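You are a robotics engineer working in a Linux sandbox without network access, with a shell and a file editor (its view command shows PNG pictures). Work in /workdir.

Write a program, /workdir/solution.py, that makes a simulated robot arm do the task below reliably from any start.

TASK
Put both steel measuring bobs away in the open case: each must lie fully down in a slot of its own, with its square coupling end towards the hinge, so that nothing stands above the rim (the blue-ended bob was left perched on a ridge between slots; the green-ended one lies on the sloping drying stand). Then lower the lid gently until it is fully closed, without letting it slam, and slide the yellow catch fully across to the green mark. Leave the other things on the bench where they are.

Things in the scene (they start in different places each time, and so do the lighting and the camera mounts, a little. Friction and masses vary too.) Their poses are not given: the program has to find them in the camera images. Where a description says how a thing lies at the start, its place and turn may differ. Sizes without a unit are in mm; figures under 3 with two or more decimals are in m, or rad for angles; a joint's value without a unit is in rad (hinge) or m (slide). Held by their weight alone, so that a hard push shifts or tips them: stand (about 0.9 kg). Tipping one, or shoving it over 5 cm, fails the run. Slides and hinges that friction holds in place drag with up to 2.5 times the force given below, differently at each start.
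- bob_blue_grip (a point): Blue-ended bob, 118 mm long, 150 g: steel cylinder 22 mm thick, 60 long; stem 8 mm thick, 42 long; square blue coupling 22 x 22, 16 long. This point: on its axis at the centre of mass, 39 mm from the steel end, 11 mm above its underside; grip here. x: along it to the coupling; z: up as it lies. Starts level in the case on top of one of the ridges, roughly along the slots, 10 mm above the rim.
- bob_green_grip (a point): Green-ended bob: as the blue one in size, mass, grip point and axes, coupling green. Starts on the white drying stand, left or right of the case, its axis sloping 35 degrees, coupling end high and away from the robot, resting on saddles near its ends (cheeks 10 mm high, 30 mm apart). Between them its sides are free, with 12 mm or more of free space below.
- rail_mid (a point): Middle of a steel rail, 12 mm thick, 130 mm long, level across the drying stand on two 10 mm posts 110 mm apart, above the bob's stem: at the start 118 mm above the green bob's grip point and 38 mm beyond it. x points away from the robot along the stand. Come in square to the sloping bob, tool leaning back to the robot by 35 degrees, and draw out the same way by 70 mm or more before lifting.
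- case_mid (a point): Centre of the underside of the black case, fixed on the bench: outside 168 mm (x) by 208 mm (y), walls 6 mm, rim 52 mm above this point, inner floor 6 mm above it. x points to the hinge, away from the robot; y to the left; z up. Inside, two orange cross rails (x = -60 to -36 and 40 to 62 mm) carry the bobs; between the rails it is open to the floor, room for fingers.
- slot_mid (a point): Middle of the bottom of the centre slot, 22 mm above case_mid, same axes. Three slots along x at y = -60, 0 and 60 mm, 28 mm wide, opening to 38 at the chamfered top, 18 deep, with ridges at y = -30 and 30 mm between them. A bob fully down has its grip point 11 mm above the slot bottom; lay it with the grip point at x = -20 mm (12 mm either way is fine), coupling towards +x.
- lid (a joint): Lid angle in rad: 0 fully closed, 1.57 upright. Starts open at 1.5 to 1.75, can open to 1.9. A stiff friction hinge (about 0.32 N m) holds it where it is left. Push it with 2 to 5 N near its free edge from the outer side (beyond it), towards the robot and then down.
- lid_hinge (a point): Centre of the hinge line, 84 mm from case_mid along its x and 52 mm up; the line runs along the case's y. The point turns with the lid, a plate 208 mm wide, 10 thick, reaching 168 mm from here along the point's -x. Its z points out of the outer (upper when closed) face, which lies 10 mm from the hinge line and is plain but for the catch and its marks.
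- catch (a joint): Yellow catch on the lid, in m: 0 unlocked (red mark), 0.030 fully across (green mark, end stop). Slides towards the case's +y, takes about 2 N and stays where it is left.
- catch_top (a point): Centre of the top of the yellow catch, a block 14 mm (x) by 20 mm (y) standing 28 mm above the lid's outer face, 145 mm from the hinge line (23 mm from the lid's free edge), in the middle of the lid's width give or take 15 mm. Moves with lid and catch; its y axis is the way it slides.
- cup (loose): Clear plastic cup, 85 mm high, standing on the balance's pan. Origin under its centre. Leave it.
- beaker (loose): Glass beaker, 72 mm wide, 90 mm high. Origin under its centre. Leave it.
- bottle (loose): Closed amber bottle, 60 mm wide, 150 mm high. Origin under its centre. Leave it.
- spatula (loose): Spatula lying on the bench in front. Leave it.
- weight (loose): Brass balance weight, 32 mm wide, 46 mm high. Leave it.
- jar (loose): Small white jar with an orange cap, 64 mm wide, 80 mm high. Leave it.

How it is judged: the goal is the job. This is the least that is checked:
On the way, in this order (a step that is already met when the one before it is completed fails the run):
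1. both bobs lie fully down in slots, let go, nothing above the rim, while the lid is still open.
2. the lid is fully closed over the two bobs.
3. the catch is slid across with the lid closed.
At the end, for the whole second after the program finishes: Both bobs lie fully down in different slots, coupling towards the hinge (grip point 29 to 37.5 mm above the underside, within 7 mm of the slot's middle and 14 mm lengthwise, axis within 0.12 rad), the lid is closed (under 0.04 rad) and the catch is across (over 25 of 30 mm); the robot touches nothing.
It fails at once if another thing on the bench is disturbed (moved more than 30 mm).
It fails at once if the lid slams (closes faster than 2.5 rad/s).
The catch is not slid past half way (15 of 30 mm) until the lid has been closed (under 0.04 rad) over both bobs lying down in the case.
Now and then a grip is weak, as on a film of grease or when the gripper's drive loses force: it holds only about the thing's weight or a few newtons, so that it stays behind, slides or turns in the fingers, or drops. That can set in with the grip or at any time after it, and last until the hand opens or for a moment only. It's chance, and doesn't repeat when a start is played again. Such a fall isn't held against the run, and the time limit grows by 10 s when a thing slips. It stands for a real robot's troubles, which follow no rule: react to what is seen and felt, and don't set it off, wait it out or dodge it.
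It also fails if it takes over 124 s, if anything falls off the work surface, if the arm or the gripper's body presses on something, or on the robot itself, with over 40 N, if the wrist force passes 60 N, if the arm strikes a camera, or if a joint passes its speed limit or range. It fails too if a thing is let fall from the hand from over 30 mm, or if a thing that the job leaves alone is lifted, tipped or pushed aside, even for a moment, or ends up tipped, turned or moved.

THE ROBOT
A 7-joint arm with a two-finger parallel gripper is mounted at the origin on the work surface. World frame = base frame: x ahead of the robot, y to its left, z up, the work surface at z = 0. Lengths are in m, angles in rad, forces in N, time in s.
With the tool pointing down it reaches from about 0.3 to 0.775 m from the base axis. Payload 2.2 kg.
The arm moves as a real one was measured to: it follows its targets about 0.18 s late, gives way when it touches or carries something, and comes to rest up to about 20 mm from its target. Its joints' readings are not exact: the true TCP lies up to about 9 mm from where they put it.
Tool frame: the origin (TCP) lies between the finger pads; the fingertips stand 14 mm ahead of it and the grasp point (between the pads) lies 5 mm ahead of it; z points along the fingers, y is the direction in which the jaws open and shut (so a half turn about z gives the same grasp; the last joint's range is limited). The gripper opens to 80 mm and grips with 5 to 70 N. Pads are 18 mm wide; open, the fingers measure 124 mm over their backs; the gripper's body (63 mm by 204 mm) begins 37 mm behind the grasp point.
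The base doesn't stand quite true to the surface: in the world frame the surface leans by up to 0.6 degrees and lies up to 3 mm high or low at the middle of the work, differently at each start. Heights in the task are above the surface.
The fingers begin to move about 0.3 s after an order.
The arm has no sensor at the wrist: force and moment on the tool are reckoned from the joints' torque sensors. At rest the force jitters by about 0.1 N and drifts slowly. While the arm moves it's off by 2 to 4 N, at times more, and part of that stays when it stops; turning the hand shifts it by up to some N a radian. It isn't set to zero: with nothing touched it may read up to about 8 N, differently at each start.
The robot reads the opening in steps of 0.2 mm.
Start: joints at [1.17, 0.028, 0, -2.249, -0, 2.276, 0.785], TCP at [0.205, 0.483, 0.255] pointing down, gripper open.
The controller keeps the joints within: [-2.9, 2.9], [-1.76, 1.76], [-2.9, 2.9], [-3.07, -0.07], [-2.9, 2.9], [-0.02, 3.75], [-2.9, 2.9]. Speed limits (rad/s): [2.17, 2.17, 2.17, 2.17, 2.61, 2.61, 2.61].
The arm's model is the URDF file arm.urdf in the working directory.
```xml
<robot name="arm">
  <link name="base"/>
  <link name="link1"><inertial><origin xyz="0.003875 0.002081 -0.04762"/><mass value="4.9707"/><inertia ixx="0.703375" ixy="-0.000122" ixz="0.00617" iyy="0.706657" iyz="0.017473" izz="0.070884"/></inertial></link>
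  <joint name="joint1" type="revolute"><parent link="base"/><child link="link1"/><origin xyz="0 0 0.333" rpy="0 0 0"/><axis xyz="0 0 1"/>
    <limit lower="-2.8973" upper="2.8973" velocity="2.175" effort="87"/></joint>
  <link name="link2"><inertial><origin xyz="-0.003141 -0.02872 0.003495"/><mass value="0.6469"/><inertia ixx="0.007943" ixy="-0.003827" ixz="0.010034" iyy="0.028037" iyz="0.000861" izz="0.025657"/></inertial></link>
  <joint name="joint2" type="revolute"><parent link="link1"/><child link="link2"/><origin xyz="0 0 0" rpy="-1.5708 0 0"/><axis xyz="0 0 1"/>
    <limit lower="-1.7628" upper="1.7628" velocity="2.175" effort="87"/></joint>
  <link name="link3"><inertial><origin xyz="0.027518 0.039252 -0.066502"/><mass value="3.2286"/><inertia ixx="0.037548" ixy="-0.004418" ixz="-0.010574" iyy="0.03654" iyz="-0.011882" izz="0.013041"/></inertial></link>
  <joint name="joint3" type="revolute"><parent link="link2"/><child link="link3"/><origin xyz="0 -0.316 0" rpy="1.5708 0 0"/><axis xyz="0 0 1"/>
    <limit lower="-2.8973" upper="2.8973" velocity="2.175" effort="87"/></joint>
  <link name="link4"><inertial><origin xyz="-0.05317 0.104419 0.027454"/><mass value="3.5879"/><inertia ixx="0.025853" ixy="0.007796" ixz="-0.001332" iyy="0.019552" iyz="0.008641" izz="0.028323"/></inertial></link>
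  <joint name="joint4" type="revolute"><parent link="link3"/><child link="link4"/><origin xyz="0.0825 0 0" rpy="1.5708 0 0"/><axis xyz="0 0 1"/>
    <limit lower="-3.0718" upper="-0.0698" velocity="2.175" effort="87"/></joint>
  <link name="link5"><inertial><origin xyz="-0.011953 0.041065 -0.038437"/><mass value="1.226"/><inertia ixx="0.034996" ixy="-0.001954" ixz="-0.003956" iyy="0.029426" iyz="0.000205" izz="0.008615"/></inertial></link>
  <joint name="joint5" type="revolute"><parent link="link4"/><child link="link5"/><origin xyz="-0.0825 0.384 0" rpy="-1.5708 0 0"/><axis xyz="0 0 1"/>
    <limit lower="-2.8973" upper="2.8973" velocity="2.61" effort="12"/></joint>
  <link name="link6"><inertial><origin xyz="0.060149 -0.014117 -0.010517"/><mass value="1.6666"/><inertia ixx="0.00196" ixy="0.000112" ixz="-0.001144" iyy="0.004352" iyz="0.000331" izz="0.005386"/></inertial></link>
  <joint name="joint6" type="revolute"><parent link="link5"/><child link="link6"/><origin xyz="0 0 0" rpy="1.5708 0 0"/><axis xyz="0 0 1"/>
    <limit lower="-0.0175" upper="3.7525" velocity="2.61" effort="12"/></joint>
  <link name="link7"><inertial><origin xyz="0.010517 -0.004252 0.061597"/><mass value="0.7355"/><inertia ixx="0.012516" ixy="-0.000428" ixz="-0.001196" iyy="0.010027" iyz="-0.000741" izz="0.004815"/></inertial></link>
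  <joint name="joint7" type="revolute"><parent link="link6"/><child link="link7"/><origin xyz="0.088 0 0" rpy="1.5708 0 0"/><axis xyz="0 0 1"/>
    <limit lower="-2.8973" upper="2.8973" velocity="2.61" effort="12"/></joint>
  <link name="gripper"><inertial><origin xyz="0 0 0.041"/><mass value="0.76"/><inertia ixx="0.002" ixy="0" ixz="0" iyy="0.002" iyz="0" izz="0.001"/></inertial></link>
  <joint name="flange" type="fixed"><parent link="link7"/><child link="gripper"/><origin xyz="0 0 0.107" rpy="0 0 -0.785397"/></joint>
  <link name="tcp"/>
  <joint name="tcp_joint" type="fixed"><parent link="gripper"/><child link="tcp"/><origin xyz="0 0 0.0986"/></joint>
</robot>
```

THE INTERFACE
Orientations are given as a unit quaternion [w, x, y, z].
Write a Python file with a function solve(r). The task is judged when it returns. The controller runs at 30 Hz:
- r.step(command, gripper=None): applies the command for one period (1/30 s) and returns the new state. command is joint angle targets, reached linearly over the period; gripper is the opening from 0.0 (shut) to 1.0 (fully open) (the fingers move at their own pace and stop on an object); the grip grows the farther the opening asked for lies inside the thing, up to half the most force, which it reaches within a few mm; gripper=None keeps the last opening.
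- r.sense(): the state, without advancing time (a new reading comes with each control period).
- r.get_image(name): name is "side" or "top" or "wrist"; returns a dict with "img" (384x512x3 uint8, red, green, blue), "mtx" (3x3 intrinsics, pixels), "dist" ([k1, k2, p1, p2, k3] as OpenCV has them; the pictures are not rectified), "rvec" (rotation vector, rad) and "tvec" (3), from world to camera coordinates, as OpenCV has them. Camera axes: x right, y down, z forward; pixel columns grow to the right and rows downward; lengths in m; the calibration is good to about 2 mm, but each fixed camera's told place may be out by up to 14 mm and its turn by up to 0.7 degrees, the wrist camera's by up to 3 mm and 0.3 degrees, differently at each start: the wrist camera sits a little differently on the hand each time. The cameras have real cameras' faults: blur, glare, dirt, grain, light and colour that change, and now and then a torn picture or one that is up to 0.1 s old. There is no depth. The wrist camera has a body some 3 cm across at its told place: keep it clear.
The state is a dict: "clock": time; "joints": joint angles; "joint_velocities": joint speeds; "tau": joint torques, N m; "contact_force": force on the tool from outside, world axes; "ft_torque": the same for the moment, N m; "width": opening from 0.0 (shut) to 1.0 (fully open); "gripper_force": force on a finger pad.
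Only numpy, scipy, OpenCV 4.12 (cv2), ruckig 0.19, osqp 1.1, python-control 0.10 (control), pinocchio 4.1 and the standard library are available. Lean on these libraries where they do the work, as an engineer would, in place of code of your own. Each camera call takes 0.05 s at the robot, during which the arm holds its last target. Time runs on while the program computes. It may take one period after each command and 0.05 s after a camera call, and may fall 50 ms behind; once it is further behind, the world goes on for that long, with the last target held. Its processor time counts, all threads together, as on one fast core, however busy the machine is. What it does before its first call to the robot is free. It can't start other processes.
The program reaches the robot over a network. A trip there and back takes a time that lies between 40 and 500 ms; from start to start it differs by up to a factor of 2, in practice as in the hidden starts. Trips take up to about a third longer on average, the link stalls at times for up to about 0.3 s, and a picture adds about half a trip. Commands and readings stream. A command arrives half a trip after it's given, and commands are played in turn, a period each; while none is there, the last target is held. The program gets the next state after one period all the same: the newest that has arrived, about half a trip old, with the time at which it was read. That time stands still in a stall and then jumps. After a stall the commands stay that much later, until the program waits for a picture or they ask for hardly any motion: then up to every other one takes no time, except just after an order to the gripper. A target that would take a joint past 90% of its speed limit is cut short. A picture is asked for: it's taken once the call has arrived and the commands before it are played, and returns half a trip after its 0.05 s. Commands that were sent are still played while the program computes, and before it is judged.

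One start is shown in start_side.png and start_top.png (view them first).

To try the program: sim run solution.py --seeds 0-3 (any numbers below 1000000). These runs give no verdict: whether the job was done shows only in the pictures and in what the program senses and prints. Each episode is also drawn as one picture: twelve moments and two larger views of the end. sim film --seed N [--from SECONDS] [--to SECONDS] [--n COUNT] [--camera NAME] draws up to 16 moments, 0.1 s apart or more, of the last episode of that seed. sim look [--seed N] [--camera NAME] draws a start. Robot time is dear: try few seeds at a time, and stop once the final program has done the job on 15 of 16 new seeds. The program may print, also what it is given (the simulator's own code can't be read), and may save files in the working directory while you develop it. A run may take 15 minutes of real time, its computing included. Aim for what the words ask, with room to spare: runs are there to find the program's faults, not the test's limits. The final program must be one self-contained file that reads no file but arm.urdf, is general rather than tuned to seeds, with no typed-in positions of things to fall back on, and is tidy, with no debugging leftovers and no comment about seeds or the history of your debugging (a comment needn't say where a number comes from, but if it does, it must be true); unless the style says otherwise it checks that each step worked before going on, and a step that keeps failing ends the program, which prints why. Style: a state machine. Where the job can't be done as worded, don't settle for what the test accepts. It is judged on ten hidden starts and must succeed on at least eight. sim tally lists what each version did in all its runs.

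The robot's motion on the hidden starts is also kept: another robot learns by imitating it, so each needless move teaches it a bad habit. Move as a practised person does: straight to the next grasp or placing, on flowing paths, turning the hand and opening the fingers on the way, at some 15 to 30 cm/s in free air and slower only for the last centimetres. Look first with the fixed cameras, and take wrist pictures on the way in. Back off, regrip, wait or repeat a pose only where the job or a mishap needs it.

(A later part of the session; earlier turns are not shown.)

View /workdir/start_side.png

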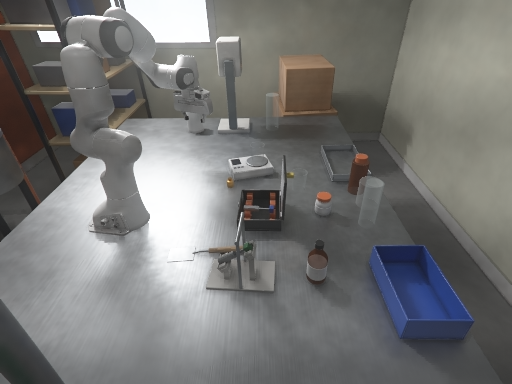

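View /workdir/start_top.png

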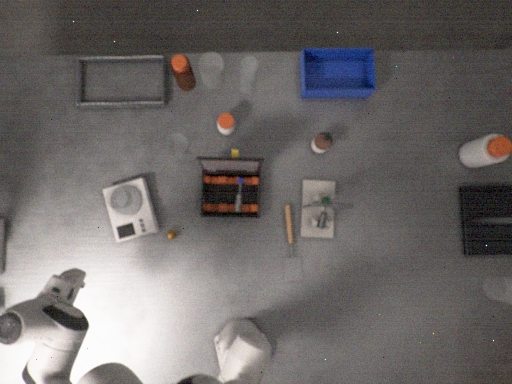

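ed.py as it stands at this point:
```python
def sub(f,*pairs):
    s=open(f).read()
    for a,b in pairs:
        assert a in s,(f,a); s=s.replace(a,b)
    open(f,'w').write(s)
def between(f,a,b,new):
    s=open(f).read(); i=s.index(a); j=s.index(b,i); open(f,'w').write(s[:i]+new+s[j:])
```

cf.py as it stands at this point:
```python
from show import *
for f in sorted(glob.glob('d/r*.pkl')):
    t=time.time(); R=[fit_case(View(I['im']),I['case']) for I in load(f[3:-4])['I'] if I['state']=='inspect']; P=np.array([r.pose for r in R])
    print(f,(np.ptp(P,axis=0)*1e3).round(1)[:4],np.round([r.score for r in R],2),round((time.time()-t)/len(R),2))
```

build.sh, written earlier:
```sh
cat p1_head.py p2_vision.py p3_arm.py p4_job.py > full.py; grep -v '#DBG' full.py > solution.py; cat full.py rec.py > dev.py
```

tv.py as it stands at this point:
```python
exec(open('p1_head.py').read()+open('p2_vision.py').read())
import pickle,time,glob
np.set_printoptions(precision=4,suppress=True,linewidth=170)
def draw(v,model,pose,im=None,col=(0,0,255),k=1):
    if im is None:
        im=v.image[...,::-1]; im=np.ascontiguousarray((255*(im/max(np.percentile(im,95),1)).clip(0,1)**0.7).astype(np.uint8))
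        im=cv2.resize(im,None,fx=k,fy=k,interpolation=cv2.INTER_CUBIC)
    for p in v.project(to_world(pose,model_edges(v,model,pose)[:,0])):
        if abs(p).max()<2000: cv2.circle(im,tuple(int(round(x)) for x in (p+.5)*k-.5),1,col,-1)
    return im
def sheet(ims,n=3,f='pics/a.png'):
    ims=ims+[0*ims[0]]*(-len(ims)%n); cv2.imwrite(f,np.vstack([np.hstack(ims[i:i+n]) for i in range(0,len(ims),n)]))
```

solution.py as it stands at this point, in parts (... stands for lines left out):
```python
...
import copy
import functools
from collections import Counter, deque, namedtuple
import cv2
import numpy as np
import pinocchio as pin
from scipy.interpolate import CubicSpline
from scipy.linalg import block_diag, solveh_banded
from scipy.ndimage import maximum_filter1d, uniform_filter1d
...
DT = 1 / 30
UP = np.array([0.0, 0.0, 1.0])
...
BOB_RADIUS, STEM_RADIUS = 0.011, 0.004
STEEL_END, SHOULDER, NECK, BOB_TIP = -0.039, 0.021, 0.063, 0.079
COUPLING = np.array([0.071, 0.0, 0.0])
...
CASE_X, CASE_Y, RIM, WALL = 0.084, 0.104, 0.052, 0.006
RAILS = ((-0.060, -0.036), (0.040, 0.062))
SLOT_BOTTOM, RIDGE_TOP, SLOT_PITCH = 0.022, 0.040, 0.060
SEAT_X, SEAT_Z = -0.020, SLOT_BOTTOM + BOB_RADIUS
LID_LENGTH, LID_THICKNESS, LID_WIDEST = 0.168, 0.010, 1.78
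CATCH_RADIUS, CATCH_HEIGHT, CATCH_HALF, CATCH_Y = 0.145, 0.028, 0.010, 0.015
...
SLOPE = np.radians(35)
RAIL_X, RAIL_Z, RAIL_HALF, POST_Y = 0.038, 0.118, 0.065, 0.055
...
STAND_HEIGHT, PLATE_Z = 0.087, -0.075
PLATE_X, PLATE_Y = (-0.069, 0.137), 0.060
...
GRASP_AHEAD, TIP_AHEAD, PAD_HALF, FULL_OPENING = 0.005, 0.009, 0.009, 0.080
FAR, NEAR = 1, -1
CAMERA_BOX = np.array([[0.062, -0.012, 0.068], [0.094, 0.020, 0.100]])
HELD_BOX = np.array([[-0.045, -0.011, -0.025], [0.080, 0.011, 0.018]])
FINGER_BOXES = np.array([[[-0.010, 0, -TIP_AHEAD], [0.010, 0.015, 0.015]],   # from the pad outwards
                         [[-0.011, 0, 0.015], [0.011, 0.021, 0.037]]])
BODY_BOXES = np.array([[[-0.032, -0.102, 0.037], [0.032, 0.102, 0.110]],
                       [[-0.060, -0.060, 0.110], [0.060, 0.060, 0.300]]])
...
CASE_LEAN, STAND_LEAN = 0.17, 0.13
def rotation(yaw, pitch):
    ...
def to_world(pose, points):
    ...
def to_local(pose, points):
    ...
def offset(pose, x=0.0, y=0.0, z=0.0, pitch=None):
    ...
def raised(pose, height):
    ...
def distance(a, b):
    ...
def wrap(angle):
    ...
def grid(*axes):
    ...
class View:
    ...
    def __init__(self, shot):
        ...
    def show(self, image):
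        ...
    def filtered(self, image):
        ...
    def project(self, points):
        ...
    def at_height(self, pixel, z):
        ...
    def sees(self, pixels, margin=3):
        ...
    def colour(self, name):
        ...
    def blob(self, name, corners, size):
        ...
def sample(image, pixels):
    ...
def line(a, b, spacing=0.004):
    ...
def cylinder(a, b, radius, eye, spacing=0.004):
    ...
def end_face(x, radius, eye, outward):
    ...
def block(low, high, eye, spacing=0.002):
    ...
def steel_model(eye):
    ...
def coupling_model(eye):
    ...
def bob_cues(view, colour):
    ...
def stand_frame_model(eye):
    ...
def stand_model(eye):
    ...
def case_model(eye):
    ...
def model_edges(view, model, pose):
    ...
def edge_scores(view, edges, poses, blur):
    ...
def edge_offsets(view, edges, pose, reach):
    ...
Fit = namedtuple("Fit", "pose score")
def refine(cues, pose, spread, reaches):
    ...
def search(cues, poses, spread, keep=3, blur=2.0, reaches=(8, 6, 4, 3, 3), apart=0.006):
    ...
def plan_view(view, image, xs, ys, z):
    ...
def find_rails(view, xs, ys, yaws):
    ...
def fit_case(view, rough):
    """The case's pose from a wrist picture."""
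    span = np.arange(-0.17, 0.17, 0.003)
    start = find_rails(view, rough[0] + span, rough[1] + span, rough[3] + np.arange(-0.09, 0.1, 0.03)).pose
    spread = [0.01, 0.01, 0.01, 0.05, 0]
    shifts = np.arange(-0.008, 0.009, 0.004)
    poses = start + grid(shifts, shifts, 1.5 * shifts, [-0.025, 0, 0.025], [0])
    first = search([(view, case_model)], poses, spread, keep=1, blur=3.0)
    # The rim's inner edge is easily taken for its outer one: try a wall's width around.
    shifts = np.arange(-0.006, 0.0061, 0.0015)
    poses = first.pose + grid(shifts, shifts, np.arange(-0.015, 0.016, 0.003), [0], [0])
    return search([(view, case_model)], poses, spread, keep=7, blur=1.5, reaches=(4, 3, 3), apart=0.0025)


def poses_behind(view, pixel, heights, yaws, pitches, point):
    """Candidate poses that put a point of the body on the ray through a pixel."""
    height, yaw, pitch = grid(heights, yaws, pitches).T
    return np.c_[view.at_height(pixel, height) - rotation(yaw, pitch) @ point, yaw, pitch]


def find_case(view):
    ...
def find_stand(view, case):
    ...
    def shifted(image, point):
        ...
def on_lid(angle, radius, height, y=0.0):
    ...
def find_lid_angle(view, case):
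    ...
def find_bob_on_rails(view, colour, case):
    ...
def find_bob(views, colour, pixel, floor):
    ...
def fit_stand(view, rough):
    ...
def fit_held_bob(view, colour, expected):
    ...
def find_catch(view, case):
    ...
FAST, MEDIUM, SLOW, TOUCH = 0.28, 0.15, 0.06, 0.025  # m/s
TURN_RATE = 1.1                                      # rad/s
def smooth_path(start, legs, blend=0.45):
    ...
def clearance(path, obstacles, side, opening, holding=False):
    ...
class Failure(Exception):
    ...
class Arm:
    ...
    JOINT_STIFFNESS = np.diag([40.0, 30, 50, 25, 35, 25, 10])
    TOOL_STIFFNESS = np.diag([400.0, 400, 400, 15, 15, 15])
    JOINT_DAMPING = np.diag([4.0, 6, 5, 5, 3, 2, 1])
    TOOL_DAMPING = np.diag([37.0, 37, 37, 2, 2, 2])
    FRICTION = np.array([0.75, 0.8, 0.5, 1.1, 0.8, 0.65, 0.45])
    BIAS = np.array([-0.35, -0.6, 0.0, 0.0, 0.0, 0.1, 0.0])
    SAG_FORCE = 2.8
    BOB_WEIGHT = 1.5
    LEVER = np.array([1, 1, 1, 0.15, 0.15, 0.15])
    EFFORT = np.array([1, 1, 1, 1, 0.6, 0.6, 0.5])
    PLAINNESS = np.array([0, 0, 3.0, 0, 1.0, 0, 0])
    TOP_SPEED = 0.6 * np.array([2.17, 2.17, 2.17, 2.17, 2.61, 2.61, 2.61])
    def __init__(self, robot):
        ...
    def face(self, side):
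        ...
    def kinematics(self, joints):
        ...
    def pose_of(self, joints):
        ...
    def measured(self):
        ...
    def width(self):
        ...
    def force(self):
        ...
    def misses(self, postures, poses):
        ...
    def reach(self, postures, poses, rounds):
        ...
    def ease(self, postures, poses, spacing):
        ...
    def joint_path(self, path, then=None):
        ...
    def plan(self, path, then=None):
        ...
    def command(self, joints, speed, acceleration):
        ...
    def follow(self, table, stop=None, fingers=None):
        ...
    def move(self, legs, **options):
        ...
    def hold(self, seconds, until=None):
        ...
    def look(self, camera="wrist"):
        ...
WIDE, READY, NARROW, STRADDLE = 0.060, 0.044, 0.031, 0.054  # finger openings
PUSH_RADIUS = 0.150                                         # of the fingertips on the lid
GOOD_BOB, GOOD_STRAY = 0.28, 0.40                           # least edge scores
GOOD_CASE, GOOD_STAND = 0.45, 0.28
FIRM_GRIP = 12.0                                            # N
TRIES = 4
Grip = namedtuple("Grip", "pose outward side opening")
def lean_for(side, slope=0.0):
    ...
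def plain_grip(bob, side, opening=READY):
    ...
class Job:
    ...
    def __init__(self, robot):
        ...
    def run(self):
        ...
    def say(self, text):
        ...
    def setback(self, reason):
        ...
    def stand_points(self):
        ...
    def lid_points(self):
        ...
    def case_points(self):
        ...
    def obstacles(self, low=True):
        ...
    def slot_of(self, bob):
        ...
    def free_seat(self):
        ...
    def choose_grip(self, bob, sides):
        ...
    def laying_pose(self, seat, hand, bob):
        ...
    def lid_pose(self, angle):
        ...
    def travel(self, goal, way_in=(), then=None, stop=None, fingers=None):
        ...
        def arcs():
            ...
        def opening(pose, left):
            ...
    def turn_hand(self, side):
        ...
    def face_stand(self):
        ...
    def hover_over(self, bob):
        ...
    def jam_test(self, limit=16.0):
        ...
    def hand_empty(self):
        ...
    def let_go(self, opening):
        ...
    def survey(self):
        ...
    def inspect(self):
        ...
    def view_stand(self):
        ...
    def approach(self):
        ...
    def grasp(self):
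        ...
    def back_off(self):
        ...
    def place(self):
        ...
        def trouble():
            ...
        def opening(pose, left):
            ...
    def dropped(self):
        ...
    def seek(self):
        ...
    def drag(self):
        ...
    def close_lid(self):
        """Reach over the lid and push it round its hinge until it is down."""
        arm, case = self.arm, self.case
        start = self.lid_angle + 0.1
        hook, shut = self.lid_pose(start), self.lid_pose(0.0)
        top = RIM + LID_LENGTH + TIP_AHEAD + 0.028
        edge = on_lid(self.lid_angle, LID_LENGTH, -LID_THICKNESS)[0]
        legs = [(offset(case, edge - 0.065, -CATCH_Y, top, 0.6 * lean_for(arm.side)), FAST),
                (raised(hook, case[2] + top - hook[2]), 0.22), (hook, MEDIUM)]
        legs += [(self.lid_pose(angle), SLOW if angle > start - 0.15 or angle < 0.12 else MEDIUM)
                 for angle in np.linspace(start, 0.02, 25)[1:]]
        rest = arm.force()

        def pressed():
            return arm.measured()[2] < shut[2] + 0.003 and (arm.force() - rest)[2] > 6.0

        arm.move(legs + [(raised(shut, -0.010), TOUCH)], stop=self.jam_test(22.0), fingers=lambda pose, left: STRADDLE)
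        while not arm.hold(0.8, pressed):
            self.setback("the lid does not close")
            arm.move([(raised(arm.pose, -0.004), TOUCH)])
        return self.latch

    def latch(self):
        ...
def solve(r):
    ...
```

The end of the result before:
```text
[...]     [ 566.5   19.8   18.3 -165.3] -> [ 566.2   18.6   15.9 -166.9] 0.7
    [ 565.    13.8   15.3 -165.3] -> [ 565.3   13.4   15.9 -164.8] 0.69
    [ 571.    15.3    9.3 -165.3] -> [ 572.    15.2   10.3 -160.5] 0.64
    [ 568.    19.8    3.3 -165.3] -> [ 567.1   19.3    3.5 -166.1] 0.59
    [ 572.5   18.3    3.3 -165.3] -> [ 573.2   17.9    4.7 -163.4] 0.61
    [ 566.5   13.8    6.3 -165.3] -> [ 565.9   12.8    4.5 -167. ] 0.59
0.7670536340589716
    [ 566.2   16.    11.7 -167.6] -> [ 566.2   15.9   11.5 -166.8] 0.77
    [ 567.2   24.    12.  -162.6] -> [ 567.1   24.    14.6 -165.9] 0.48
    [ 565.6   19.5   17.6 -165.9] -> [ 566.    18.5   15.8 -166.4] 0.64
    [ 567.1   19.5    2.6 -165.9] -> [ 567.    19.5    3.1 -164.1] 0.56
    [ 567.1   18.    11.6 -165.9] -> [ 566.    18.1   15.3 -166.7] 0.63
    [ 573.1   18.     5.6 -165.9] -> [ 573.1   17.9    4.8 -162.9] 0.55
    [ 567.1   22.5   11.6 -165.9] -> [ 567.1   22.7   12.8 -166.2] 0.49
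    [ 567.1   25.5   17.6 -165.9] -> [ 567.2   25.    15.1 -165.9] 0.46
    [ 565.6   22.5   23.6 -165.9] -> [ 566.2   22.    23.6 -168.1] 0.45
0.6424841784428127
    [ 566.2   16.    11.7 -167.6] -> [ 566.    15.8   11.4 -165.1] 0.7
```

```bash
cd /workdir; python3 - <<'E'
from ed import *
between('p2_vision.py','    first = search([(view, case_model)]','def poses_behind','''    fit = search([(view, case_model)], poses, spread, keep=2, blur=3.0)
    # The rim's inner edge is easily taken for its outer one: look around until nothing is better.
    around = grid(np.arange(-4, 5, 2), np.arange(-12, 13, 1.5), np.arange(-15, 16, 3), [0], [0]) / 1000
    for _ in range(3):
        other = search([(view, case_model)], fit.pose + around, spread, keep=5, blur=1.5, reaches=(4, 3, 3), apart=0.0025)
        if other.score < fit.score + 0.01:
            break
        fit = other
    return fit


''')
sub('p4_job.py',("raised(shut, -0.010)","raised(shut, -0.011)"))
E
sh build.sh; OMP_NUM_THREADS=1 python3 cf.py; OMP_NUM_THREADS=1 python3 off.py; cat solution.py
```

```text
d/r10435.pkl [0.2 0.8 0.5 2. ] [0.63 0.75 0.71 0.71] 0.13
d/r13193.pkl [0.1 0.6 0.4 2. ] [0.58 0.71 0.66] 0.13
d/r14629.pkl [0.5 0.7 0.2 4.7] [0.61 0.69 0.65 0.65 0.66] 0.11
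d/r191.pkl [0.2 0.8 0.  0.2] [0.84 0.85 0.81] 0.15
d/r21651.pkl [0.4 0.7 0.2 0.7] [0.77 0.71 0.66 0.67] 0.18
d/r22390.pkl [0.2 0.3 0.1 3.8] [0.69 0.71 0.65] 0.17
d/r24775.pkl [0.2 0.2 0.5 1. ] [0.8  0.8  0.79 0.74] 0.14
d/r24969.pkl [0.4 0.6 0.1 0.8] [0.71 0.81 0.76] 0.14
d/r25223.pkl [0.2 0.5 0.8 1.9] [0.69 0.76 0.73] 0.19
d/r26752.pkl [0.3 0.3 0.4 0.8] [0.78 0.83 0.8 ] 0.26
d/r28789.pkl [0.3 0.4 0.5 0.5] [0.65 0.63 0.58] 0.21
d/r37219.pkl [0.3 0.2 0.4 2.9] [0.66 0.77 0.7 ] 0.28
d/r37365.pkl [0.1 0.5 0.2 1.5] [0.7  0.71 0.65] 0.19
d/r40540.pkl [0.  0.3 0.5 1.8] [0.74 0.77 0.73] 0.16
d/r44349.pkl [0.4 0.4 0.3 0. ] [0.62 0.76 0.71] 0.23
d/r44704.pkl [0.2 0.5 0.1 0.9] [0.66 0.78 0.73] 0.21
d/r4938.pkl [0.1 0.2 0.3 0.9] [0.76 0.8  0.75] 0.15
d/r5113.pkl [7.1 3.  6.6 3.2] [0.61 0.8  0.77 0.77 0.76 0.75 0.74] 0.21
d/r55316.pkl [0.4 0.3 0.7 1.4] [0.6  0.72 0.7  0.68] 0.19
d/r61868.pkl [0.3 0.2 0.3 0.6] [0.69 0.77 0.71] 0.16
d/r6791.pkl [0.  0.2 0.1 0.6] [0.78 0.79 0.76] 0.14
d/r7107.pkl [0.8 0.3 0.7 3. ] [0.86 0.72 0.67] 0.14
d/r7679.pkl [7.2 0.5 0.8 1.9] [0.63 0.79 0.68 0.67] 0.2
d/r8102.pkl [0.3 0.7 0.9 1.4] [0.64 0.74 0.69] 0.17
[ 0.54 -0.05 -0.22] [0.36 0.21 0.13] 22.2 0.99 [-0.09 -0.81 -0.69 -3.03 -2.36  2.09 -2.29] [ 1.17  0.52  0.02 -1.61  0.15  2.9   0.78] 
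[ 0.48  0.01 -0.16] [ 0.32 -0.29 -0.01] 22.0 1.02 [-1.25 -0.62 -0.11 -3.03 -0.29  2.22 -1.89] [ 1.17  0.41  1.03 -1.98  1.96  3.17  1.17] 
[ 0.47  0.01 -0.18] [ 0.34 -0.24 -0.09] 22.0 0.87 [-0.94 -0.74 -0.13 -3.03 -0.22  2.22 -2.  ] [ 1.17  0.4   0.67 -2.    2.28  3.18  1.21] 
near 1 fail 0 22.291166666666662 23.733333333333334 clear 0.01515505652885187
[ 0.48 -0.04  0.01] [ 0.58 -0.29 -0.35] 20.3 0.86 [-1.42 -0.3  -0.09 -2.79 -0.44  2.23  0.2 ] [ 1.17  0.71  0.92 -2.01  0.37  3.61  0.87] 
[ 0.49 -0.01  0.13] [ 0.53 -0.28 -0.36] 20.0 1.07 [-1.18 -0.26 -0.09 -2.74 -0.28  2.21  0.44] [ 1.17  0.64  0.72 -1.96  0.16  3.69  0.8 ] 
[ 0.46  0.02 -0.  ] [ 0.59 -0.23 -0.35] 20.6 1.12 [-0.77 -0.27 -0.4  -2.87 -0.51  2.24  0.3 ] [ 1.17  0.66  0.46 -2.05  0.43  3.64  1.13] 
near 0 fail 0 21.759333333333334 23.733333333333334 clear 0.01517969241927113
"""Put two measuring bobs away in their case, close the lid and slide the catch.

The top camera gives the rough layout, and the wrist camera fits edge models of
the case, the stand and the bobs on the way in. Job is the state machine.

A pose is [x, y, z, yaw, pitch] in the world; positive pitch raises the x axis.
For the hand it is that of the grasp point, z up along the fingers, so that
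positive pitch leans the tool back; the camera is on its FAR or its NEAR side.
"""
import copy
import functools
from collections import Counter, deque, namedtuple

import cv2
import numpy as np
import pinocchio as pin
from scipy.interpolate import CubicSpline
from scipy.linalg import block_diag, solveh_banded
from scipy.ndimage import maximum_filter1d, uniform_filter1d

cv2.setNumThreads(1)

DT = 1 / 30
UP = np.array([0.0, 0.0, 1.0])

# Bob, in its own frame.
BOB_RADIUS, STEM_RADIUS = 0.011, 0.004
STEEL_END, SHOULDER, NECK, BOB_TIP = -0.039, 0.021, 0.063, 0.079
COUPLING = np.array([0.071, 0.0, 0.0])

# Case, in its own frame.
CASE_X, CASE_Y, RIM, WALL = 0.084, 0.104, 0.052, 0.006
RAILS = ((-0.060, -0.036), (0.040, 0.062))
SLOT_BOTTOM, RIDGE_TOP, SLOT_PITCH = 0.022, 0.040, 0.060
SEAT_X, SEAT_Z = -0.020, SLOT_BOTTOM + BOB_RADIUS
LID_LENGTH, LID_THICKNESS, LID_WIDEST = 0.168, 0.010, 1.78
CATCH_RADIUS, CATCH_HEIGHT, CATCH_HALF, CATCH_Y = 0.145, 0.028, 0.010, 0.015

# Stand, level and with its origin at the green bob's grip point.
SLOPE = np.radians(35)
RAIL_X, RAIL_Z, RAIL_HALF, POST_Y = 0.038, 0.118, 0.065, 0.055
# Measured in wrist pictures.
STAND_HEIGHT, PLATE_Z = 0.087, -0.075
PLATE_X, PLATE_Y = (-0.069, 0.137), 0.060

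# Hand, with its origin at the grasp point.
GRASP_AHEAD, TIP_AHEAD, PAD_HALF, FULL_OPENING = 0.005, 0.009, 0.009, 0.080
FAR, NEAR = 1, -1
CAMERA_BOX = np.array([[0.062, -0.012, 0.068], [0.094, 0.020, 0.100]])
HELD_BOX = np.array([[-0.045, -0.011, -0.025], [0.080, 0.011, 0.018]])
FINGER_BOXES = np.array([[[-0.010, 0, -TIP_AHEAD], [0.010, 0.015, 0.015]],   # from the pad outwards
                         [[-0.011, 0, 0.015], [0.011, 0.021, 0.037]]])
BODY_BOXES = np.array([[[-0.032, -0.102, 0.037], [0.032, 0.102, 0.110]],
                       [[-0.060, -0.060, 0.110], [0.060, 0.060, 0.300]]])
# With the camera on the far side the hand leans back a little from square to a
# bob, which keeps the camera off the lid and off the stand's rail.
CASE_LEAN, STAND_LEAN = 0.17, 0.13


def rotation(yaw, pitch):
    """Rotation matrices for scalar or array angles."""
    cy, sy, cp, sp = np.cos(yaw), np.sin(yaw), np.cos(pitch), np.sin(pitch)
    rows = [cy * cp, -sy, -cy * sp, sy * cp, cy, -sy * sp, sp, 0 * sp, cp]
    return np.stack(rows, -1).reshape(np.shape(yaw) + (3, 3))


def to_world(pose, points):
    """Points of a body's frame in the world, for one pose or an array of them."""
    turn = np.swapaxes(rotation(pose[..., 3], pose[..., 4]), -1, -2)
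    origin = pose[..., :3] if pose.ndim == 1 else pose[:, None, :3]
    return np.asarray(points) @ turn + origin


def to_local(pose, points):
    return (np.asarray(points) - pose[:3]) @ rotation(pose[3], pose[4])


def offset(pose, x=0.0, y=0.0, z=0.0, pitch=None):
    """The pose shifted along its own axes, optionally with another pitch."""
    return np.r_[to_world(pose, [x, y, z]), pose[3], pose[4] if pitch is None else pitch]


def raised(pose, height):
    return pose + [0, 0, height, 0, 0]


def distance(a, b):
    return np.linalg.norm(a[:3] - b[:3])


def wrap(angle):
    return (angle + np.pi) % (2 * np.pi) - np.pi


def grid(*axes):
    return np.stack(np.meshgrid(*axes, indexing="ij"), -1).reshape(-1, len(axes))


# ---------------------------------------------------------------- pictures

class View:
    """One calibrated picture with its colour and edge maps."""

    def __init__(self, shot):
        self.mtx = np.array(shot["mtx"], float)
        self.dist = np.array(shot["dist"], float).ravel()
        self.turn = cv2.Rodrigues(np.array(shot["rvec"], float))[0]
        self.centre = -self.turn.T @ np.ravel(shot["tvec"])
        self.colour = functools.cache(self.colour)
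        self.show(cv2.GaussianBlur(cv2.medianBlur(shot["img"], 3).astype(np.float32), (0, 0), 0.8))

    def show(self, image):
        self.image = image
        tones = cv2.log(image + 25)
        gx = cv2.Sobel(tones, -1, 1, 0, scale=1 / 8)
        gy = cv2.Sobel(tones, -1, 0, 1, scale=1 / 8)
        xx, yy, xy = gx * gx, gy * gy, gx * gy
        if image.ndim == 3:
            xx, yy, xy = (cv2.transform(m, np.full((1, 3), 1 / 3)) for m in (xx, yy, xy))
        energy = xx + yy
        energy += 6 * np.median(energy[::4, ::4]) + 5e-5
        # Edge direction as a doubled angle, of length 1 for a clear edge and 0 for none.
        field = cv2.merge([(xx - yy) / energy, 2 * xy / energy])
        self.edges = functools.cache(lambda blur: cv2.GaussianBlur(field, (0, 0), blur))

    def filtered(self, image):
        """The same view showing another image."""
        view = copy.copy(self)
        view.show(image)
        return view

    def project(self, points):
        """Pixels of world points; those far outside the field of view stay outside."""
        p = (np.asarray(points) - self.centre) @ self.turn.T
        depth = np.maximum(p[..., 2], 1e-3)
        x, y = p[..., 0] / depth, p[..., 1] / depth
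        k1, k2, p1, p2, k3 = self.dist
        r = np.minimum(x * x + y * y, 1.0)
        gain = 1 + r * (k1 + r * (k2 + r * k3))
        u = x * gain + 2 * p1 * x * y + p2 * (r + 2 * x * x)
        v = y * gain + 2 * p2 * x * y + p1 * (r + 2 * y * y)
        return np.stack([self.mtx[0, 0] * u + self.mtx[0, 2], self.mtx[1, 1] * v + self.mtx[1, 2]], -1)

    def at_height(self, pixel, z):
        """The points at height z that are seen in a pixel."""
        xy = cv2.undistortPoints(np.array(pixel, float).reshape(1, 1, 2), self.mtx, self.dist)
        ray = self.turn.T @ np.r_[xy.ravel(), 1.0]
        return self.centre + np.multiply.outer((z - self.centre[2]) / ray[2], ray)

    def sees(self, pixels, margin=3):
        h, w = self.image.shape[:2]
        return ((pixels >= margin) & (pixels < np.array([w, h]) - margin)).all(-1)

    def colour(self, name):
        """How strongly each pixel shows a colour: 0 for grey, about 0.5 for pure."""
        grey = np.median(self.image[::8, ::8].reshape(-1, 3), 0) + 10
        r, g, b = cv2.split(cv2.transform(self.image, np.diag(grey.mean() / grey)))
        if name == "orange":
            excess = np.minimum(r - b, 3 * (r - g) + 0.1 * r)
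        elif name == "yellow":
            excess = np.minimum(r, g) - b - np.abs(r - g)
        elif name == "green":
            excess = g - np.maximum(r, b)
        else:
            excess = np.minimum(b - r, 3 * (b - g) + 0.1 * b)
        return np.maximum(excess / (cv2.max(cv2.max(r, g), b) + 25), 0)

    def blob(self, name, corners, size):
        """Centre pixel of the best patch of a colour in a region of the world, or None."""
        scale = self.mtx[0, 0] / np.linalg.norm(corners.mean(0) - self.centre)
        strength = self.colour(name)
        region = np.zeros(strength.shape, np.uint8)
        cv2.fillConvexPoly(region, cv2.convexHull(np.clip(self.project(corners), -4000, 4000).astype(np.int32)), 1)
        width = max(int(0.5 * size * scale), 2) | 1
        _, peak, _, where = cv2.minMaxLoc(cv2.blur(strength, (width, width)), region)
        if peak < 0.10:
            return None
        _, labels, _, centres = cv2.connectedComponentsWithStats((strength > 0.55 * peak).astype(np.uint8))
        label = labels[where[1], where[0]]
        return centres[label] if label else np.array(where, float)


def sample(image, pixels):
    """Bilinear look-up at a 2-D array of pixels, 0 outside the picture."""
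    return cv2.remap(image, pixels.astype(np.float32), None, cv2.INTER_LINEAR)


# Edge models: functions of the eye's place in the body's frame that return the
# visible edges as pairs of neighbouring points, shape (n, 2, 3).

def line(a, b, spacing=0.004):
    a, b = np.array(a, float), np.array(b, float)
    length = np.linalg.norm(b - a)
    count = max(int(length / spacing), 2)
    points = a + np.outer((np.arange(count) + 0.5) / count, b - a)
    return np.stack([points, points + 0.001 * (b - a) / length], 1)


def cylinder(a, b, radius, eye, spacing=0.004):
    """The two outlines of a cylinder."""
    a, b = np.array(a, float), np.array(b, float)
    side = np.cross(b - a, eye - a)
    side *= radius / np.linalg.norm(side)
    return [line(a + s * side, b + s * side, spacing) for s in (-1, 1)]


def end_face(x, radius, eye, outward):
    """The part of a round end's rim, on the x axis, that lies on the outline."""
    towards = np.arctan2(eye[1], eye[2])
    if (eye[0] - x) * outward > 0:
        towards += np.pi
    angle = towards + np.linspace(-1.0, 1.0, 10)[:, None] + [0.0, 0.05]
    return np.stack([x + 0 * angle, radius * np.sin(angle), radius * np.cos(angle)], -1)


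def block(low, high, eye, spacing=0.002):
    """The outline of a box."""
    bounds = np.array([low, high], float)
    facing = np.array([eye < bounds[0], eye > bounds[1]])
    edges = []
    for along, i, j in ((0, 1, 2), (1, 2, 0), (2, 0, 1)):
        for si, sj in ((0, 0), (0, 1), (1, 0), (1, 1)):
            if facing[si, i] != facing[sj, j]:
                ends = bounds.copy()
                ends[:, i], ends[:, j] = bounds[si, i], bounds[sj, j]
                edges.append(line(*ends, spacing))
    return edges


def steel_model(eye):
    return np.concatenate(
        cylinder([STEEL_END, 0, 0], [SHOULDER, 0, 0], BOB_RADIUS - 0.001, eye, 0.003)
        + cylinder([SHOULDER + 0.004, 0, 0], [NECK - 0.004, 0, 0], STEM_RADIUS - 0.0005, eye, 0.003)
        + [end_face(STEEL_END, BOB_RADIUS, eye, -1), end_face(SHOULDER, BOB_RADIUS, eye, 1)])


def coupling_model(eye):
    return np.concatenate(block([NECK, -BOB_RADIUS, -BOB_RADIUS], [BOB_TIP, BOB_RADIUS, BOB_RADIUS], eye))


def bob_cues(view, colour):
    """A bob's coupling is fitted on a map of its colour, its steel on the picture itself."""
    return [(view.filtered(300 * np.clip(view.colour(colour), 0.03, 0.25)), coupling_model), (view, steel_model)]


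def stand_frame_model(eye):
    (x0, x1), y, z = PLATE_X, PLATE_Y, PLATE_Z
    edges = [line([x0, -y, z], [x0, y, z], 0.008), line([x1, -y, z], [x1, y, z], 0.008)]
    for s in (-1, 1):
        edges.append(line([x0, s * y, z], [x1, s * y, z], 0.01))
        edges += cylinder([RAIL_X, s * POST_Y, z], [RAIL_X, s * POST_Y, RAIL_Z], 0.005, eye, 0.01)
    edges += cylinder([RAIL_X, -RAIL_HALF, RAIL_Z], [RAIL_X, RAIL_HALF, RAIL_Z], 0.006, eye, 0.008)
    return np.concatenate(edges)


def stand_model(eye):
    """The stand with the green bob on it."""
    slope = np.array([0, 0, 0, 0, SLOPE])
    bob = [to_world(slope, model(to_local(slope, eye))) for model in (steel_model, coupling_model)]
    return np.concatenate([stand_frame_model(eye)] + bob)


def case_model(eye):
    """The rim and the outlines of the rails."""
    edges = []
    for x, y, spacing in ((CASE_X, CASE_Y, 0.004), (CASE_X - WALL, CASE_Y - WALL, 0.008)):
        edges.append(line([-x, -y, RIM], [-x, y, RIM], spacing))
        edges += [line([-x, s * y, RIM], [x - 0.01, s * y, RIM], spacing) for s in (-1, 1)]
    for x0, x1 in RAILS:
        hidden = x0 if eye[0] > x0 else x1
        for middle in (-0.088, -0.030, 0.030, 0.088):
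            edges.append(line([hidden, middle - 0.009, RIDGE_TOP], [hidden, middle + 0.009, RIDGE_TOP], 0.003))
        for middle in (-SLOT_PITCH, 0, SLOT_PITCH):
            edges.append(line([hidden, middle - 0.008, SLOT_BOTTOM], [hidden, middle + 0.008, SLOT_BOTTOM]))
    return np.concatenate(edges)


def model_edges(view, model, pose):
    return model(to_local(pose, view.centre))


def edge_scores(view, edges, poses, blur):
    """For each pose, how well the picture's edges follow the model's, up to 1."""
    pixels = view.project(to_world(poses, edges.reshape(-1, 3)))
    at = pixels[:, ::2]
    tx, ty = np.moveaxis(pixels[:, 1::2] - at, -1, 0)
    seen = sample(view.edges(blur), at)
    agreement = ((ty * ty - tx * tx) * seen[..., 0] - 2 * tx * ty * seen[..., 1]) / (tx * tx + ty * ty + 1e-9)
    return agreement.sum(1) / np.maximum(view.sees(at, 0).sum(1), 0.3 * len(edges))


def edge_offsets(view, edges, pose, reach):
    """For each model point: its normal in the picture, and the distance to the
    likeliest edge along it, with a weight."""
    pixels = view.project(to_world(pose, edges))
    at, tangent = pixels[:, 0], pixels[:, 1] - pixels[:, 0]
    tangent /= np.linalg.norm(tangent, axis=1, keepdims=True) + 1e-9
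    normal = tangent[:, ::-1] * [1, -1]
    steps = np.arange(-reach - 2, reach + 3)
< truncated lines 332-918 >
...he lid and the joints require.
        Unless told otherwise, the fingers open on the way."""
        arm, obstacles = self.arm, self.obstacles(low=False)
        way_out, self.way_out = self.way_out, []
        start = way_out[-1][0] if way_out else arm.pose
        share = np.linspace(0, 1, 21)[:, None]
        change = goal - start
        arches = grid([0, -0.03, -0.06], [0, 0.25 * change[1]], [0, 0.03, 0.06, 0.1, 0.15], [0], [0, -0.6 * abs(change[4])])
        arches = arches[np.argsort(abs(arches) @ [1.5, 0.6, 1, 0, 0.05], kind="stable")]
        wanted = min(0.033, clearance(np.array([start, goal]), obstacles, arm.side, WIDE, arm.holding) - 0.003)

        def arcs():
            """The roomy arcs, flattest first, then the tighter ones."""
            tight = []
            for arch in arches:
                arc = start + share * change + np.sin(np.pi * share) * arch
                room = clearance(arc, obstacles, arm.side, WIDE, arm.holding)
                if room >= wanted:
                    yield arc
                elif room >= 0.5 * wanted:
                    tight.append((room, arc))
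            yield from (arc for _, arc in sorted(tight, key=lambda entry: -entry[0]))

        plans = []
        for arc in arcs():
            path = smooth_path(arm.pose, [*way_out, *[(pose, FAST) for pose in arc[1:]], *way_in])
            if (table := arm.plan(path, then)) is not None:
                plans.append(table)
                if len(table) < 1.25 * len(path) or len(plans) == 3:
                    break
        if not plans:
            raise Failure(f"there is no clear way to {goal.round(3)}")
        begin, before = arm.pose, max(arm.opening, NARROW)

        def opening(pose, left):
            return max(WIDE, before) if distance(pose, begin) > 0.02 else before

        return arm.follow(min(plans, key=len), stop, fingers or opening)

    def turn_hand(self, side):
        """Have the camera on this side from the next move on."""
        before = self.arm.pose
        self.arm.face(side)
        if abs(self.arm.pose[3] - before[3]) > 1:
            self.way_out = [(np.r_[pose[:3], self.arm.pose[3:]], speed) for pose, speed in self.way_out]

    def face_stand(self):
        """The last joint's range lets the hand lean over a stand on the left only with
        the camera on the near side, and over one on the right with it on the far side."""
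        self.turn_hand(NEAR if self.stand[1] > 0 else FAR)

    def hover_over(self, bob):
        """Go above a bob, as low as there is room, turned as for gripping it."""
        side = self.arm.side
        grip = self.choose_grip(bob, [side, -side]) or plain_grip(np.r_[bob[:3], np.clip(wrap(bob[3]), -0.4, 0.4), 0], side)
        self.turn_hand(grip.side)
        obstacles = self.obstacles(low=False)
        poses = [raised(grip.pose, height) for height in (0.13, 0.17, 0.21, 0.25)]
        self.travel(max(poses, key=lambda pose: min(clearance(pose[None], obstacles, grip.side, WIDE), 0.025)))

    def jam_test(self, limit=16.0):
        """A test for having run into something from now on."""
        rest = self.arm.force()
        return lambda: np.linalg.norm(self.arm.force() - rest) > limit

    def hand_empty(self):
        return self.arm.width() < 0.014

    def let_go(self, opening):
        self.arm.opening, self.arm.holding = opening, False
        if not self.arm.hold(2.5, lambda: self.arm.width() > 0.025):
            raise Failure("the fingers do not open")

    # States.

    def survey(self):
        """Find the case, its lid and the stand with the top camera."""
        view = View(self.arm.robot.get_image("top"))
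        case = find_case(view)
        stand = find_stand(view, case.pose)
        if case.score < 0.3 or stand.score < 0.55:
            self.setback("the top camera does not show the case and the stand")
            return self.survey
        self.case, self.stand = case.pose, stand.pose
        self.lid_angle = find_lid_angle(view, self.case) or LID_WIDEST
        self.face_stand()
        return self.inspect

    def inspect(self):
        """Look into the case, see which bobs lie fully down, and choose what to do next."""
        self.travel(offset(self.case, -0.016, 0, 0.175, lean_for(self.arm.side)))
        view = self.arm.look()
        case = fit_case(view, self.case)
        if case.score < GOOD_CASE:
            self.setback("the wrist camera does not show the case")
            return self.inspect
        self.case, self.slots, astray = case.pose, {}, {}
        for colour in sorted(self.fetched):
            bob = find_bob_on_rails(view, colour, self.case)
            if bob is None or bob.score < GOOD_BOB:
                astray[colour] = None
            elif (slot := self.slot_of(bob.pose)) is None:
                astray[colour] = bob.pose
            else:
                self.slots[colour] = slot
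        if not astray:
            return self.close_lid if len(self.slots) == 2 else self.view_stand
        self.colour, self.bob = astray.popitem()
        if self.bob is None:
            self.bob = self.case
            unexpected = not self.setbacks[f"the {self.colour} bob slipped out"]
            first = self.setback(f"the {self.colour} bob is not on the rails") == 1
            return self.inspect if first and unexpected else self.seek
        if self.grip is not None:
            self.setback(f"the {self.colour} bob is not down in a slot")
        self.grip, self.look_again = self.choose_grip(self.bob, [self.arm.side]), self.inspect
        return self.approach if self.grip else self.seek

    def view_stand(self):
        """Come up to the green bob, square to its slope, and measure it."""
        self.face_stand()
        side, slope = self.arm.side, [0, 0, 0, 0, SLOPE]
        self.colour, self.bob = "green", self.stand + slope
        grip = plain_grip(self.bob, side)
        self.travel(offset(self.bob, 0.015, 0, 0.11, grip.pose[4]), then=grip.pose)
        view = self.arm.look()
        stand = fit_stand(view, self.stand)
        if stand.score > GOOD_STAND:
            bob = refine(bob_cues(view, "green"), stand.pose + slope, [0.003, 0.003, 0.003, 0.05, 0.02], (6, 4, 3))
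            if bob.score > GOOD_BOB:
                self.stand, self.bob = stand.pose, stand.pose + slope
                self.grip, self.look_again = plain_grip(self.bob, side), self.view_stand
                return self.approach
        return self.view_stand if self.setback("the green bob is not on its saddles") == 1 else self.seek

    def approach(self):
        """Come in square to the bob; the fingers are told to close just before arriving."""
        grip = self.grip
        near, last = (SLOW, TOUCH) if self.look_again == self.seek else (MEDIUM, SLOW)
        legs = [(grip.pose + 0.045 * grip.outward, 0.2), (grip.pose + 0.012 * grip.outward, near), (grip.pose, last)]
        if self.arm.move(legs, stop=self.jam_test(), fingers=lambda pose, left: grip.opening if left > 0.25 else 0.0):
            return self.grasp
        self.setback(f"the hand is blocked on its way to the {self.colour} bob")
        return self.back_off

    def grasp(self):
        """Close the fingers and make sure that they hold the bob firmly."""
        arm = self.arm
        arm.opening = 0.0
        arm.hold(2.0, lambda: arm.width() < 0.023)
        arm.hold(0.5, lambda: arm.state["gripper_force"] > FIRM_GRIP or self.hand_empty())
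        if self.hand_empty() or arm.width() > 0.032:
            self.setback(f"the fingers missed the {self.colour} bob")
            return self.back_off
        if arm.state["gripper_force"] < FIRM_GRIP:
            self.setback(f"the grip on the {self.colour} bob is weak")
            self.let_go(NARROW)
            return self.grasp
        arm.holding, arm.held_at = True, arm.measured()
        return self.place

    def back_off(self):
        """Open the fingers and leave the way the hand came, to look at the bob again."""
        self.let_go(self.grip.opening)
        self.way_out = [(self.arm.pose + 0.05 * self.grip.outward, MEDIUM)]
        return self.look_again

    def place(self):
        """Carry the bob to a free slot in one movement, lower it in and let go."""
        arm, bob, grip, seat = self.arm, self.bob, self.grip, self.free_seat()
        goal = self.laying_pose(seat, grip.pose, bob)
        way_in = [(raised(goal, 0.018), 0.1), (raised(goal, 0.004), SLOW), (raised(goal, -0.004), TOUCH)]
        jammed = self.jam_test()

        def trouble():
            nonlocal jammed
            if distance(arm.pose, goal) > 0.07:  # the force reading drifts on a long way
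                jammed = self.jam_test()
            return jammed() or self.hand_empty()

        def opening(pose, left):
            return 0.0 if left > 0.2 else NARROW

        if self.look_again == self.inspect:
            height = self.case[2] + RIDGE_TOP + BOB_RADIUS + 0.012
            hop = [(raised(grip.pose, height - bob[2]), 0.08), (raised(goal, height - seat[2]), 0.1)]
            arm.move(hop + way_in, stop=trouble, fingers=opening)
        else:
            self.way_out = [(grip.pose + 0.015 * grip.outward, 0.08), (grip.pose + 0.075 * grip.outward, 0.2),
                            (grip.pose + 0.11 * grip.outward - [0, 0, 0, 0, 0.13 * bob[4]], 0.2)]
            lean = lean_for(arm.side)
            self.travel(offset(seat, -0.1 * lean, 0, 0.075, 1.25 * lean), [(raised(goal, 0.04), MEDIUM)] + way_in,
                        stop=trouble, fingers=opening)
        if self.hand_empty():
            return self.dropped
        self.let_go(NARROW)
        self.fetched.add(self.colour)
        self.way_out = [(raised(arm.pose, 0.045), MEDIUM)]
        return self.inspect

    def dropped(self):
        """The fingers have closed on nothing on the way: decide where to look."""
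        self.setback(f"the {self.colour} bob slipped out")
        arm = self.arm
        self.let_go(NARROW)
        if arm.pose[2] < self.case[2] + 0.09:
            self.way_out = [(raised(arm.pose, 0.045), MEDIUM)]
        if distance(arm.held_at, self.bob) < 0.05:
            return self.look_again
        if (abs(to_local(self.case, arm.held_at[:3])[:2]) < [CASE_X, CASE_Y]).all():
            self.fetched.add(self.colour)
            return self.inspect
        self.bob = arm.held_at
        return self.seek

    def seek(self):
        """Find a stray bob from high above where it was last, then from close by."""
        arm, floor = self.arm, self.case[2]
        bench = grid([0.2, 0.78], [-0.6, 0.6], [floor, floor + 0.1])
        self.travel(np.r_[self.bob[0] - 0.03 * arm.side, self.bob[1], floor + 0.26, 0.0, 0.25 * arm.side])
        views = [arm.look()]
        pixel = views[0].blob(self.colour, bench, 2 * BOB_RADIUS)
        if pixel is None:
            view = arm.look("top" if self.setback(f"the {self.colour} bob is out of sight") % 2 else "side")
            pixel = view.blob(self.colour, bench, 2 * BOB_RADIUS)
            if pixel is not None:
                self.bob = np.r_[view.at_height(pixel, floor + 0.02), 0, 0]
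            return self.seek
        self.bob = find_bob(views, self.colour, pixel, floor).pose
        self.hover_over(offset(self.bob, pitch=0.0))
        views.append(arm.look())
        bob = find_bob(views, self.colour, pixel, floor)
        if bob.score < GOOD_STRAY:
            self.setback(f"it is not clear how the {self.colour} bob lies")
            return self.seek
        self.bob = bob.pose
        self.grip, self.look_again = self.choose_grip(self.bob, [arm.side, -arm.side]), self.seek
        if self.grip is None:
            self.setback(f"there is no room to grip the {self.colour} bob")
            return self.drag
        if self.grip.side != arm.side or abs(self.grip.pose[3] - arm.pose[3]) > 0.5:
            self.hover_over(self.bob)
        return self.approach

    def drag(self):
        """Pull a bob that lies against something clear of it, under the closed fingertips."""
        arm, bob, obstacles = self.arm, self.bob, self.obstacles()
        on_top = offset(bob, z=BOB_RADIUS + TIP_AHEAD - 0.005)
        on_top[3] = arm.pose[3] + wrap(bob[3] - arm.pose[3])
        paths = [np.array([offset(on_top, y=way * y) for y in (0.004, 0.02, 0.04)]) for way in (-1, 1)]
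        path = max(paths, key=lambda path: clearance(path, obstacles, arm.side, 0.0))
        if clearance(path, obstacles, arm.side, 0.0) < -0.002:
            raise Failure(f"the {self.colour} bob lies where the hand cannot get at it")
        arm.move([(raised(path[0], 0.05), MEDIUM), (raised(path[0], 0.012), SLOW), (path[0], TOUCH), (path[-1], SLOW)],
                 stop=self.jam_test(), fingers=lambda pose, left: 0.0)
        self.way_out = [(raised(arm.pose, 0.06), MEDIUM)]
        return self.seek

    def close_lid(self):
        """Reach over the lid and push it round its hinge until it is down."""
        arm, case = self.arm, self.case
        start = self.lid_angle + 0.1
        hook, shut = self.lid_pose(start), self.lid_pose(0.0)
        top = RIM + LID_LENGTH + TIP_AHEAD + 0.028
        edge = on_lid(self.lid_angle, LID_LENGTH, -LID_THICKNESS)[0]
        legs = [(offset(case, edge - 0.065, -CATCH_Y, top, 0.6 * lean_for(arm.side)), FAST),
                (raised(hook, case[2] + top - hook[2]), 0.22), (hook, MEDIUM)]
        legs += [(self.lid_pose(angle), SLOW if angle > start - 0.15 or angle < 0.12 else MEDIUM)
                 for angle in np.linspace(start, 0.02, 25)[1:]]
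        rest = arm.force()

        def pressed():
            return arm.measured()[2] < shut[2] + 0.003 and (arm.force() - rest)[2] > 6.0

        arm.move(legs + [(raised(shut, -0.011), TOUCH)], stop=self.jam_test(22.0), fingers=lambda pose, left: STRADDLE)
        while not arm.hold(0.8, pressed):
            self.setback("the lid does not close")
            arm.move([(raised(arm.pose, -0.004), TOUCH)])
        return self.latch

    def latch(self):
        """Slide the catch across with the inside of one finger, then look at it."""
        arm = self.arm
        start = raised(self.lid_pose(0.0), 0.007)
        end = offset(start, y=STRADDLE / 2 - CATCH_HALF + 2 * CATCH_Y)
        overtravel = 0.009 + 0.003 * self.setbacks["the catch is not across"]
        way_in = [(raised(start, 0.035), MEDIUM)] if arm.pose[2] > start[2] else []
        arm.move(way_in + [(start, 0.1), (offset(end, y=-0.004), SLOW), (offset(end, y=overtravel), 0.03),
                           (offset(end, y=overtravel + 0.001), 0.005), (offset(end, 0, -0.008, 0.004), 0.1),
                           (offset(end, 0, -0.016, 0.07), MEDIUM)])
        catch = find_catch(arm.look(), self.case)
        if catch is None or catch < CATCH_Y - 0.003:
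            self.setback("the catch is not across")
            return self.latch
        return None


def solve(r):
    try:
        Job(r).run()
    except Failure as reason:
        print(f"Stopped: {reason}")
```

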